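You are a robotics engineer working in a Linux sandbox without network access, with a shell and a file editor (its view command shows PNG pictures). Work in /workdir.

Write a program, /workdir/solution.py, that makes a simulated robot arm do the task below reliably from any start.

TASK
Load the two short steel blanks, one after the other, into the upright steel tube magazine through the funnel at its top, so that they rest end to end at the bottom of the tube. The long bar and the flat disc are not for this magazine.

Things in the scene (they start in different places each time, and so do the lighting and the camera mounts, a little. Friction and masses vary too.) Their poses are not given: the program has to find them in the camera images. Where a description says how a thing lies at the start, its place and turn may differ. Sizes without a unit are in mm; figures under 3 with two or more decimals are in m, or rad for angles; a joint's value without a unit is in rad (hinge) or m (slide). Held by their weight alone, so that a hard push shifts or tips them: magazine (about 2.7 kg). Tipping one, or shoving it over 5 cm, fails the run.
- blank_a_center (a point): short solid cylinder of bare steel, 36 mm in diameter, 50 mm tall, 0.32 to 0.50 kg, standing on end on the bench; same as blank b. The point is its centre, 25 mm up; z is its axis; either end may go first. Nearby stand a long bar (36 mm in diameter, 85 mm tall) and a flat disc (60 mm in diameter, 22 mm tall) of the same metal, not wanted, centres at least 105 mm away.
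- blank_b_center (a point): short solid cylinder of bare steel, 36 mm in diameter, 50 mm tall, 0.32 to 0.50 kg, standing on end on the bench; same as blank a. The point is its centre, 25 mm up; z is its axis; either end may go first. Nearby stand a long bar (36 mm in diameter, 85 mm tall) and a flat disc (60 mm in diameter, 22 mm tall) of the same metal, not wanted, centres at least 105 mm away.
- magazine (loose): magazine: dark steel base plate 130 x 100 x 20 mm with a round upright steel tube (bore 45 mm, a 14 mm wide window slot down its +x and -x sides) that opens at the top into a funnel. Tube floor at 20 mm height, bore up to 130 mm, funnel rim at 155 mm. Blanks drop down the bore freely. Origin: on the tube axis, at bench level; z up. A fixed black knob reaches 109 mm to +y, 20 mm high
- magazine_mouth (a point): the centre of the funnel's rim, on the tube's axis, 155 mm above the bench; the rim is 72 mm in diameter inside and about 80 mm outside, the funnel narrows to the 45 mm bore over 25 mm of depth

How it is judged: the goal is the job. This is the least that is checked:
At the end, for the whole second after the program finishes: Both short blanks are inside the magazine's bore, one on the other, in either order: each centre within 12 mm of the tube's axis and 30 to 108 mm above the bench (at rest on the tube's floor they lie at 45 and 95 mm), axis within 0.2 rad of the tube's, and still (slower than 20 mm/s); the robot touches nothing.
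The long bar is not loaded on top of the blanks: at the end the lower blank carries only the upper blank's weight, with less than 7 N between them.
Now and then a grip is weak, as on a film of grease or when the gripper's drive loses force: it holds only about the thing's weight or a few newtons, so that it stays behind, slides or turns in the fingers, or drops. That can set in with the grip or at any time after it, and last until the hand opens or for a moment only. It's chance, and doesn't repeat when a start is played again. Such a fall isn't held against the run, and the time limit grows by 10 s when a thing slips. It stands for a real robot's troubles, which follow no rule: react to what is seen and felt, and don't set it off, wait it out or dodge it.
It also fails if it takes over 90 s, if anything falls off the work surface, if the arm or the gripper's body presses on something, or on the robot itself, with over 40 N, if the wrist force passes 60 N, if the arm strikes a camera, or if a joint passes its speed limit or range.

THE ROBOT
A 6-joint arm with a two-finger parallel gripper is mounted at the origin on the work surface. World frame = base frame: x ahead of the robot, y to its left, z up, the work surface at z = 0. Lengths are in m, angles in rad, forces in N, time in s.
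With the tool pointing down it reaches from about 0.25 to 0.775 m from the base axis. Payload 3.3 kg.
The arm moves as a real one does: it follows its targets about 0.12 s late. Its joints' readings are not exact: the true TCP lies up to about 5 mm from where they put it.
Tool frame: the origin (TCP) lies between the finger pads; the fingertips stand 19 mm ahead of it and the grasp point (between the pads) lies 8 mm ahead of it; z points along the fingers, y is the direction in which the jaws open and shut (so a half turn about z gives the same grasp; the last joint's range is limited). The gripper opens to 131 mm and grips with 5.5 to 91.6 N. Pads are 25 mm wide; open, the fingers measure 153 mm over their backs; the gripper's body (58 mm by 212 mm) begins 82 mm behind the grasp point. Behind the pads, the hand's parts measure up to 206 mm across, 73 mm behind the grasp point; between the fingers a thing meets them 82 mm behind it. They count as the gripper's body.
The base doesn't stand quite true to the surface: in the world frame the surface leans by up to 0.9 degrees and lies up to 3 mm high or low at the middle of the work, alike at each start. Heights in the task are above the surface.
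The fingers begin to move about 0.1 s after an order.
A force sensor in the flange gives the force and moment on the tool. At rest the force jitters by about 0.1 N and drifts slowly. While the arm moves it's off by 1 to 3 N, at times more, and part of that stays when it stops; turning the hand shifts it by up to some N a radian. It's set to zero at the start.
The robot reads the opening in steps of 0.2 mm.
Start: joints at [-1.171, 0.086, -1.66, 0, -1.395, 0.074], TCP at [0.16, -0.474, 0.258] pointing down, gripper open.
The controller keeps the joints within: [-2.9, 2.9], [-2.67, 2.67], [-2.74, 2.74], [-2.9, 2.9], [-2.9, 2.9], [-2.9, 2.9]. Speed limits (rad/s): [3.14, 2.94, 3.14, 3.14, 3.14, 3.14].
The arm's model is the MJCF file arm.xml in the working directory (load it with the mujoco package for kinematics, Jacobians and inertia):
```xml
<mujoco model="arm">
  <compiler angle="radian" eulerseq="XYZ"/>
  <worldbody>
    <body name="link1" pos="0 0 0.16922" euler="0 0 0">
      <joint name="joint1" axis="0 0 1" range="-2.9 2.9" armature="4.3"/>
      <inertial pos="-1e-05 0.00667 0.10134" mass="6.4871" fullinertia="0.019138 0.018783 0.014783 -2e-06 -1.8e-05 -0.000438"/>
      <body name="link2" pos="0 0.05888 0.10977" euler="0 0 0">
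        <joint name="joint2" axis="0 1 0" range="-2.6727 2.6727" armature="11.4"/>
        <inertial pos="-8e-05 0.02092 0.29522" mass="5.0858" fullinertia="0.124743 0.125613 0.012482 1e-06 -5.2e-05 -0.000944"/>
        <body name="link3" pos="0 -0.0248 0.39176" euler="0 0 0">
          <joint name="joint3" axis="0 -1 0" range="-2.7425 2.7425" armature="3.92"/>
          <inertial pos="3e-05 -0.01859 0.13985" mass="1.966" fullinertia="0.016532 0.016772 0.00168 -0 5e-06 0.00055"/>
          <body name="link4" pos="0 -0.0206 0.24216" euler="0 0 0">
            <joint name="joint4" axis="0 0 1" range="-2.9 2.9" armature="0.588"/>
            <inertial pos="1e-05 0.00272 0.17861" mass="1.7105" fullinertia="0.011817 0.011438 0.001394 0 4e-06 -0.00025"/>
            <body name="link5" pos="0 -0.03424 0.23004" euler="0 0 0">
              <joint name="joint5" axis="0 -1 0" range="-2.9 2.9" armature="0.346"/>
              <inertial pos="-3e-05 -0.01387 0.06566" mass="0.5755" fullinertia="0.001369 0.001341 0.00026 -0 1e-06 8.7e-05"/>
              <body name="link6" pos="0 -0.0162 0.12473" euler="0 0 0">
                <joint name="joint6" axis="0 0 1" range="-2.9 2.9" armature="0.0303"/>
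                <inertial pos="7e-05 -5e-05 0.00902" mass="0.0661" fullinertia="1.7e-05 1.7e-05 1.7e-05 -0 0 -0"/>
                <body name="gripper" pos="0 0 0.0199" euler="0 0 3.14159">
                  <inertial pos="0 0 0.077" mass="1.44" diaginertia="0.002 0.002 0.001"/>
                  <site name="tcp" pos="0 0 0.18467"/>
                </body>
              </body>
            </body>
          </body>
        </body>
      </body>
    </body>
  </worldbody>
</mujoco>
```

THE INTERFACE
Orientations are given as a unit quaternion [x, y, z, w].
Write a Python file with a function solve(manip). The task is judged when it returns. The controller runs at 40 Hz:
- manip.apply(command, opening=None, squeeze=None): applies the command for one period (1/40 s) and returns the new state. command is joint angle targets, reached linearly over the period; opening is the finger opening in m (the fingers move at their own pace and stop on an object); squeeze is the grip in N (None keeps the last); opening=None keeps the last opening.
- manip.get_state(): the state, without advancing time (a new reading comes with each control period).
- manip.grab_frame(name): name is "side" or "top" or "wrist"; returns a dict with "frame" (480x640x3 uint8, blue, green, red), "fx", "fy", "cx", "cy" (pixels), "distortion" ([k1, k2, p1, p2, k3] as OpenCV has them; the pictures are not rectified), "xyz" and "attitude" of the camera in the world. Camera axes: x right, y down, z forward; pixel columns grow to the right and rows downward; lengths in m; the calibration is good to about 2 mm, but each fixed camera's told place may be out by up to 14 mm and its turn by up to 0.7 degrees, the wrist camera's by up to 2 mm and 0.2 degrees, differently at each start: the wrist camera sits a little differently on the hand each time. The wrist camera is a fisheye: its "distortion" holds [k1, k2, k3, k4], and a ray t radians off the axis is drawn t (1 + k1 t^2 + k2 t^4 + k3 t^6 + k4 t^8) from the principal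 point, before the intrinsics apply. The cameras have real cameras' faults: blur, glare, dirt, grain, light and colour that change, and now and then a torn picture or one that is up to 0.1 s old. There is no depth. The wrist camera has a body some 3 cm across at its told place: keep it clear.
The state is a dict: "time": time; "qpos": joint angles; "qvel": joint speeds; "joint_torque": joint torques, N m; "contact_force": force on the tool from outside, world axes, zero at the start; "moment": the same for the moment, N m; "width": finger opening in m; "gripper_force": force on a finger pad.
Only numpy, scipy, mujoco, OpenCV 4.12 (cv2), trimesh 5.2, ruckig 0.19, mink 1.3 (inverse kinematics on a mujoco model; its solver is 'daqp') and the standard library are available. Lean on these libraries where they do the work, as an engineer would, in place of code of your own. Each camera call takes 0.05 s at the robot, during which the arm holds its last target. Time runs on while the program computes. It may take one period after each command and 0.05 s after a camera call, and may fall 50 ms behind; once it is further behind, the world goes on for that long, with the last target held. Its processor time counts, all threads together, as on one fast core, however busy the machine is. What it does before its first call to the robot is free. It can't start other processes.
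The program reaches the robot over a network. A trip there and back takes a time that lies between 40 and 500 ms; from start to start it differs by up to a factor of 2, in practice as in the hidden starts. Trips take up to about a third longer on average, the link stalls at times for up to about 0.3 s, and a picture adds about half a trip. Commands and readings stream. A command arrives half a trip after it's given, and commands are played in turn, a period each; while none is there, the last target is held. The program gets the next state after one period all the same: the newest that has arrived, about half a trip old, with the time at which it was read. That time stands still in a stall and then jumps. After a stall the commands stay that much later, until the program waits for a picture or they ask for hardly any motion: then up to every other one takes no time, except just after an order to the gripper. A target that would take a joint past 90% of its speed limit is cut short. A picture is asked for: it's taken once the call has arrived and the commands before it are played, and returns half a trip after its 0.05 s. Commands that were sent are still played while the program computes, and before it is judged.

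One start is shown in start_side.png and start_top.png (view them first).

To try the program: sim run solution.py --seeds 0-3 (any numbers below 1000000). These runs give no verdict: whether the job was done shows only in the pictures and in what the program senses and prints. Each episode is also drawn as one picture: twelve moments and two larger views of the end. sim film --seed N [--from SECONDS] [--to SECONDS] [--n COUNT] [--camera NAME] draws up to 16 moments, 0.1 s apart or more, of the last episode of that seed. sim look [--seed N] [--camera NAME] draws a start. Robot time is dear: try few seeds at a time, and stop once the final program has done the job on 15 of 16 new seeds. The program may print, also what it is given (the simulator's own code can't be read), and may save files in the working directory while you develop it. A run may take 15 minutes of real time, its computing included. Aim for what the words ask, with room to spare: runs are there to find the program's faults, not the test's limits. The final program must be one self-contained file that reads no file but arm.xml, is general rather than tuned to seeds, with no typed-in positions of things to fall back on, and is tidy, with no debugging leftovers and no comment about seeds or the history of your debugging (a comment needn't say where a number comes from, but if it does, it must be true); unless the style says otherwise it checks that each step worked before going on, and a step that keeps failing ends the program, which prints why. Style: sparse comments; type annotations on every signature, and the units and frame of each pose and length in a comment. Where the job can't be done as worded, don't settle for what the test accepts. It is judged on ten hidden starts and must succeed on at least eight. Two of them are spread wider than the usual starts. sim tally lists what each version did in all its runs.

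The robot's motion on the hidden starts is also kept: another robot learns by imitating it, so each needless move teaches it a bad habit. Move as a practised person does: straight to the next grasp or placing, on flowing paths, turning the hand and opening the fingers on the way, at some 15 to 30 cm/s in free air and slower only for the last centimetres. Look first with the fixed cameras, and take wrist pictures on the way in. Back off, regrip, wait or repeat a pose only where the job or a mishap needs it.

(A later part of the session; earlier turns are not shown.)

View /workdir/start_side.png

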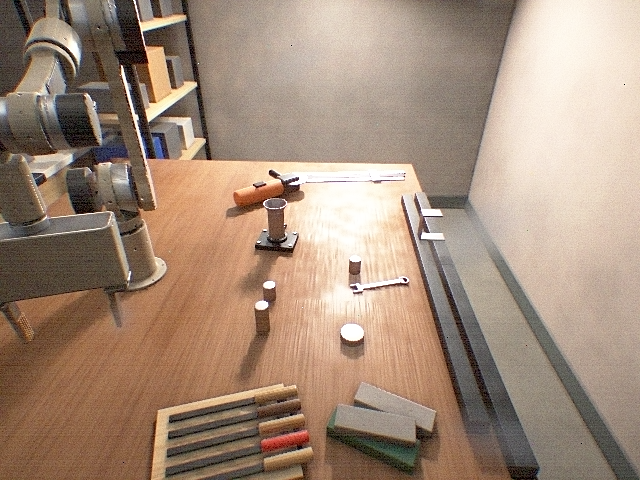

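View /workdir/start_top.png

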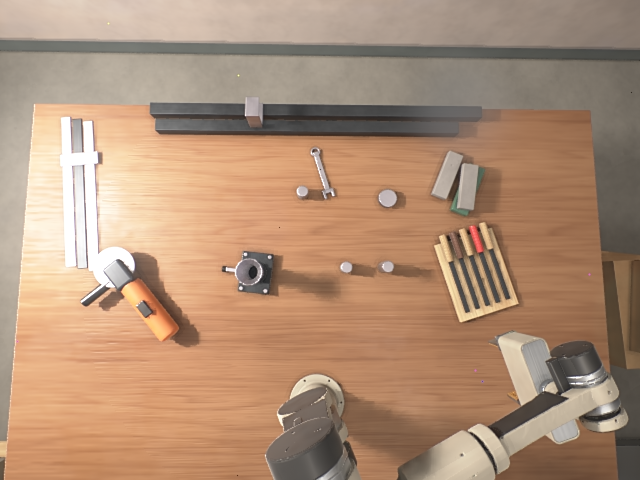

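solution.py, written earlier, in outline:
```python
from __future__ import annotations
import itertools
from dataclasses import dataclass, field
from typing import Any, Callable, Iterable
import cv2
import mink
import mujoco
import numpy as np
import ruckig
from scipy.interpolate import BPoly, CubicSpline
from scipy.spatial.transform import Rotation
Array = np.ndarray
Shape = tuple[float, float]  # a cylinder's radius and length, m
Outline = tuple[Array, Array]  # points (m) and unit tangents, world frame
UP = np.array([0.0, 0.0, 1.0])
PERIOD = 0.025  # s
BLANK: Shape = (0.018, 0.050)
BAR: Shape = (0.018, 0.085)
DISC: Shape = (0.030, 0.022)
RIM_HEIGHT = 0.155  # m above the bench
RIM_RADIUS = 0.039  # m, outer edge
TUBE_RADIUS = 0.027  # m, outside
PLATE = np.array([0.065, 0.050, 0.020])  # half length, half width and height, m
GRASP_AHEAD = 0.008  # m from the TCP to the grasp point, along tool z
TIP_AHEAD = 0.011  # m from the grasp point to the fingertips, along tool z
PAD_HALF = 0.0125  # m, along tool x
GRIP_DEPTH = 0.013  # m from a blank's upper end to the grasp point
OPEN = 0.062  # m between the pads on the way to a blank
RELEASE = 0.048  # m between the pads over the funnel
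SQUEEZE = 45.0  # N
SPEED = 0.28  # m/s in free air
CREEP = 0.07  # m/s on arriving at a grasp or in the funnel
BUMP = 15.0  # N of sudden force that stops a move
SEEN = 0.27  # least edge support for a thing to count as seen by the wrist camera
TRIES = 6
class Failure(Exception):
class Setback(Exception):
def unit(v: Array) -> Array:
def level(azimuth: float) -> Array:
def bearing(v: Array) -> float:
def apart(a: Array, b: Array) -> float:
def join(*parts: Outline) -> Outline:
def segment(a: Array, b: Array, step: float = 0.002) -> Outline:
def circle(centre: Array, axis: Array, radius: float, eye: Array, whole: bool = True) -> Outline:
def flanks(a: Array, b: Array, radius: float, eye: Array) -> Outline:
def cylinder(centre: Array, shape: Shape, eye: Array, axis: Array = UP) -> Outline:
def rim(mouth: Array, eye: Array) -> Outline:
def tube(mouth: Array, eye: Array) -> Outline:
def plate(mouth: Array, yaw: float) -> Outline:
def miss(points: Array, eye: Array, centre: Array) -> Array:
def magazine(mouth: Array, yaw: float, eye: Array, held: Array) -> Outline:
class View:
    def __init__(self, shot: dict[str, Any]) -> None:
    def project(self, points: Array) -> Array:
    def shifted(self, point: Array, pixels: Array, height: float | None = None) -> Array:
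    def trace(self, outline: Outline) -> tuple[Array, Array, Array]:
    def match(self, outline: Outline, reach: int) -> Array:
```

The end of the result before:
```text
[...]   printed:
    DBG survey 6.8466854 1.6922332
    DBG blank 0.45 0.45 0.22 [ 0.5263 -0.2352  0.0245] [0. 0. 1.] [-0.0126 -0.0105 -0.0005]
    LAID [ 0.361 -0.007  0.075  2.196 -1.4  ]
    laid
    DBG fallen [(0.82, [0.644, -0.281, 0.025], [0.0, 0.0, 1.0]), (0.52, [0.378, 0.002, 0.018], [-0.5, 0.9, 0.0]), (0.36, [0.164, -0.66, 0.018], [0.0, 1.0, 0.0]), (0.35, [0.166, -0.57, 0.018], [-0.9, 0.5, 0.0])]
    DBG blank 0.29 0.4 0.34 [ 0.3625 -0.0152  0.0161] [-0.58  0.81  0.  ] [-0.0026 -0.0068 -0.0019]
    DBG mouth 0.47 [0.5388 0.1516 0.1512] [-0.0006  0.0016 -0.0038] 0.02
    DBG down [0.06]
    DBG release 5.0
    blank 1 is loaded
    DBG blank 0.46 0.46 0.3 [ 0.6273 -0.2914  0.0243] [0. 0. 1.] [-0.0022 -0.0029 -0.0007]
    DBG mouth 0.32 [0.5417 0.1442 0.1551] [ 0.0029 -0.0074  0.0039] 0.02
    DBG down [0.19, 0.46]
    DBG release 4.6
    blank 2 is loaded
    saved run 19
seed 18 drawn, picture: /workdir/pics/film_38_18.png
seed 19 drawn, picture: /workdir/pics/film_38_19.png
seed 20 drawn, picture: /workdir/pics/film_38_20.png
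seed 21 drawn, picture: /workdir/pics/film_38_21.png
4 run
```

```bash
cd /workdir; cat > dev/o.py <<'E'
import sys,pickle,cv2,numpy as np
sys.path.insert(0,'.')
from solution import *
def W(k): return [f for n,i,f in pickle.load(open(f'data/run{k}.pkl','rb'))[1] if n=='wrist']
def draw(f,c,outs,h=50):
    v=View(f); c=v.project(c)[0].astype(int)-h; z=480/2/h
    im=cv2.resize(f['frame'][c[1]:c[1]+2*h,c[0]:c[0]+2*h],(480,480),interpolation=cv2.INTER_CUBIC)
    for o in outs(v):
        for p in (v.project(o[0])-c+.5)*z-.5: cv2.circle(im,(int(round(p[0])),int(round(p[1]))),1,(0,255,0),-1)
    return im
def mont(ims):
    while len(ims)%4: ims.append(ims[0]*0)
    cv2.imwrite('m.png',np.vstack([np.hstack(ims[i:i+4]) for i in range(0,len(ims),4)]))
A=np.array
if __name__=='__main__':
  ims=[]
  for k,j,c,a in [(21,1,[.6334,.2081,.017],[.37,.93,0]),(21,3,[.6324,.2056,.0163],[.39,.92,0]),(18,1,[.4828,.2174,.0184],[.06,1,0]),(18,2,[.4828,.2174,.0184],[.06,1,0]),(20,1,[.388,.2338,.019],[-.12,.99,0]),(20,2,[.388,.2338,.019],[-.12,.99,0]),(20,4,[.3881,.2358,.0165],[-.1,1,0]),(19,1,[.3625,-.0152,.0161],[-.58,.81,0])]:
    ims.append(draw(W(k)[j],A(c),lambda v:[cylinder(A(c),BLANK,v.eye,unit(A(a,float)))]))
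  for j,m in [(2,[.5388,.1516,.1512]),(3,[.5388,.1516,.1512]),(5,[.5417,.1442,.1551]),(6,[.5417,.1442,.1551])]:
    ims.append(draw(W(19)[j],A(m),lambda v:[rim(A(m),v.eye)],90))
  mont(ims)
E
python dev/o.py
```

View /workdir/m.png

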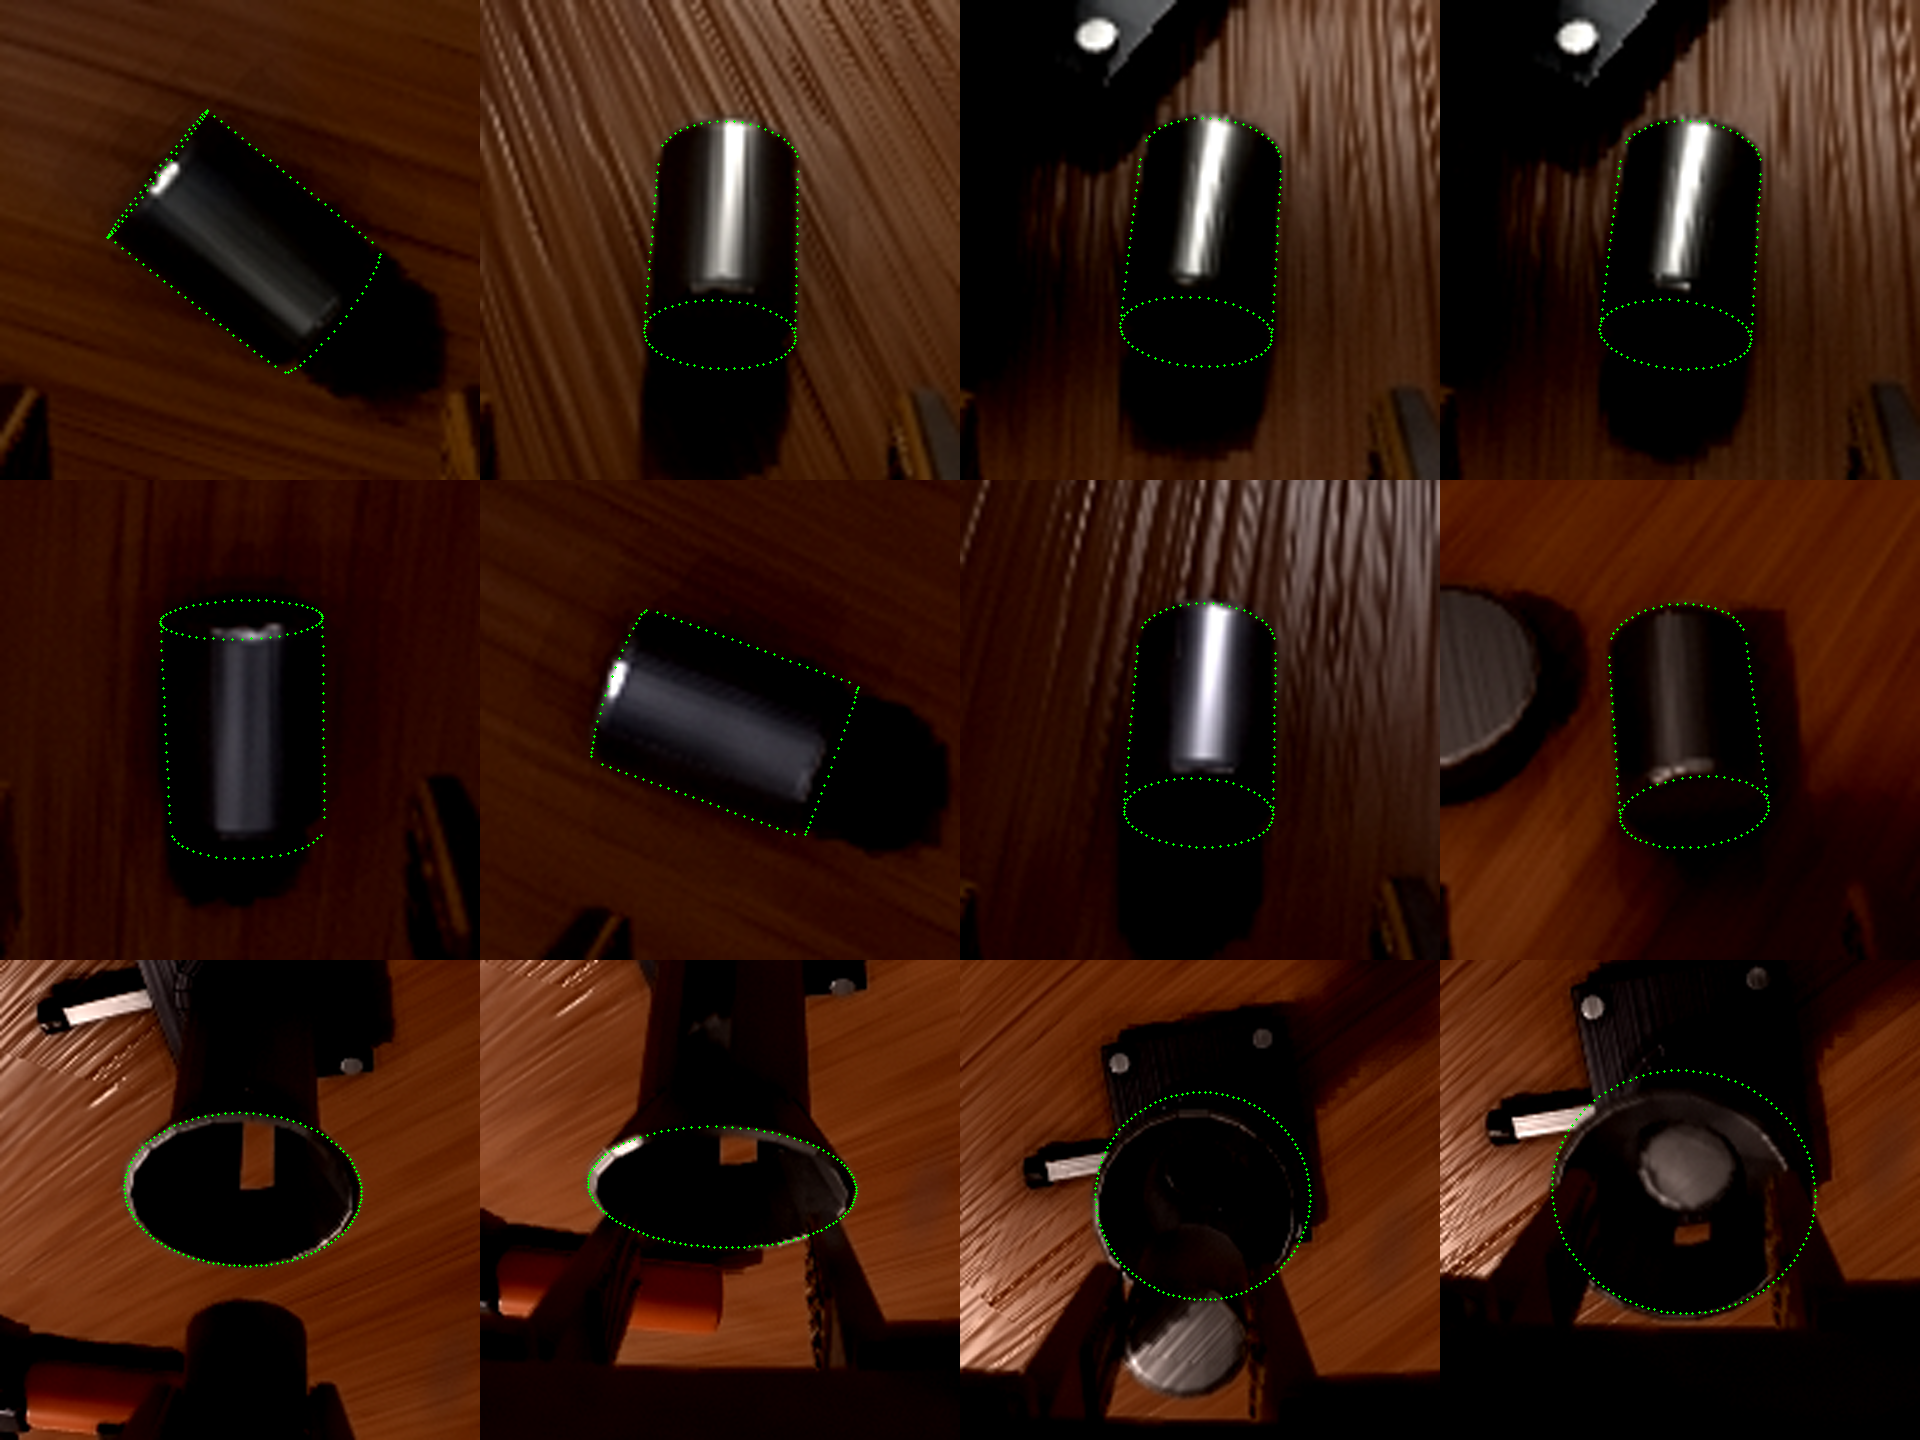

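```bash
cd /workdir; cat > dev/deg.py <<'E'
import sys,pickle,cv2,numpy as np,io,contextlib
sys.path.insert(0,'.')
from solution import *
np.set_printoptions(precision=1,suppress=True,linewidth=200)
rng=np.random.default_rng(0)
def degrade(f,m):
    g=dict(f); x=f['frame'].astype(np.float32); med=np.median(x[:300,...,2])
    if m=='dark': x=(x/med-0.45)*80
    if m=='black': x=(x/med-0.65)*70
    if m=='blown': x=x/med*400+25+rng.normal(0,5,x.shape)
    if m=='blur': x=cv2.GaussianBlur(x,(0,0),1.6)+rng.normal(0,6,x.shape)
    g['frame']=x.clip(0,255).astype(np.uint8); return g
R={}
for k in range(0,18):
    log,shots=pickle.load(open(f'data/run{k}.pkl','rb'))
    with contextlib.redirect_stdout(io.StringIO()): sc=survey(View(shots[0][2]),View(shots[1][2]))
    n=0
    for nm,i,f in shots:
        if nm!='wrist' or apart(np.array(f['xyz']),sc.mouth)>.13 or f['xyz'][2]<.32: continue
        v=View(f); far=np.array([9,9,.2])
        s,m,t=locate(v,lambda p:magazine(p,sc.yaw,v.eye,far),sc.mouth,40,.0012)
        if log[i-1][2]['width']>.04:
            if f['xyz'][2]<.36: n+=1; print(k,n,end=' '); went_down(v,m,n)
            continue
        if np.median(f['frame'][:300,:,2])<100: continue
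        for mode in ('dark','black','blown','blur'):
            v=View(degrade(f,mode)); g=np.r_[m[:2]+rng.normal(0,.005,2),.155]
            both=lambda p:magazine(p,sc.yaw,v.eye,far)
            only=lambda p:rim(p,v.eye)
            a=locate(v,both,g,28,.0012); b=locate(v,only,g,28,.0012); c=locate(v,only,np.r_[a[1][:2],.155],8,.0012)
            d=locate(v,lambda p:join(both(p),only(p)),g,28,.0012)
            for nme,r in zip('abcd',(a,b,c,d)): R.setdefault((mode,nme),[]).append((apart(r[1],m)*1e3,(r[1][2]-m[2])*1e3,r[0]))
for k,r in R.items(): r=np.array(r); print(k,len(r),np.sort(r[:,0])[[len(r)//2,-3,-2,-1]],'dz',r[:,1].min().round(1),r[:,1].max().round(1),'score',r[:,2].min().round(2),np.median(r[:,2]).round(2))
E
python dev/deg.py
```

```text
0 1 DBG down [0.13, 0.23]
0 2 DBG down [0.05, 0.05]
1 1 DBG down [0.35, 0.49]
1 2 DBG down [0.49, 0.44]
2 1 DBG down [0.48, 0.11]
2 2 DBG down [0.47, 0.45]
3 1 DBG down [0.51, 0.31]
3 2 DBG down [0.55, 0.5]
4 1 DBG down [0.1, 0.01]
4 2 DBG down [0.14, 0.35]
5 1 DBG down [0.41, 0.29]
5 2 DBG down [0.54, 0.53]
6 1 DBG down [0.33, 0.18]
6 2 DBG down [0.47, 0.49]
7 1 DBG down [0.4, 0.55]
7 2 DBG down [0.44, 0.45]
8 1 DBG down [0.45, 0.36]
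8 2 DBG down [0.57, 0.39]
9 1 DBG down [0.45, 0.23]
9 2 DBG down [0.55, 0.53]
10 1 DBG down [0.42, 0.41]
10 2 DBG down [0.48, 0.45]
11 1 DBG down [0.36, 0.06]
11 2 DBG down [0.31, 0.22]
12 1 DBG down [0.46, 0.43]
12 2 DBG down [0.59, 0.51]
13 1 DBG down [0.47, 0.11]
13 2 DBG down [0.58, 0.55]
14 1 DBG down [0.37, 0.46]
14 2 DBG down [0.53, 0.46]
15 1 DBG down [0.55, 0.35]
15 2 DBG down [0.46, 0.32]
16 1 DBG down [0.4, 0.55]
17 1 DBG down [0.46, 0.4]
17 2 DBG down [0.63, 0.53]
('dark', 'a') 19 [0.3 5.1 5.8 6.7] dz 0.0 5.0 score 0.32 0.43
('dark', 'b') 19 [0.5 0.9 2.5 4.3] dz -0.2 4.0 score 0.42 0.53
('dark', 'c') 19 [0.5 0.9 1.3 2.5] dz -0.1 2.5 score 0.41 0.53
('dark', 'd') 19 [0.4 2.2 4.3 5.6] dz -2.9 4.5 score 0.3 0.51
('black', 'a') 19 [0.7 4.2 6.3 6.9] dz -0.8 4.4 score 0.29 0.4
('black', 'b') 19 [0.7 2.4 3.3 4.2] dz -0.2 4.2 score 0.32 0.46
('black', 'c') 19 [0.6 2.5 3.3 4.2] dz -0.2 4.2 score 0.33 0.46
('black', 'd') 19 [0.5 1.9 2.2 4.2] dz -2.1 4.6 score 0.28 0.46
('blown', 'a') 19 [0.5 1.7 3.8 5. ] dz -0.5 4.1 score 0.28 0.42
('blown', 'b') 19 [0.6 0.9 0.9 2.3] dz 0.2 3.2 score 0.28 0.48
('blown', 'c') 19 [0.6 0.9 0.9 2.3] dz 0.2 3.2 score 0.29 0.47
('blown', 'd') 19 [0.5 0.7 1.1 2. ] dz -1.7 3.0 score 0.29 0.45
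('blur', 'a') 19 [0.4 0.6 1.  1.9] dz -0.6 1.9 score 0.37 0.47
('blur', 'b') 19 [0.6 0.9 1.2 2.6] dz -0.3 1.9 score 0.42 0.51
('blur', 'c') 19 [0.6 0.9 1.2 2.6] dz -0.3 2.0 score 0.42 0.5
('blur', 'd') 19 [0.5 0.7 0.9 2.2] dz -1.5 0.8 score 0.39 0.49
```

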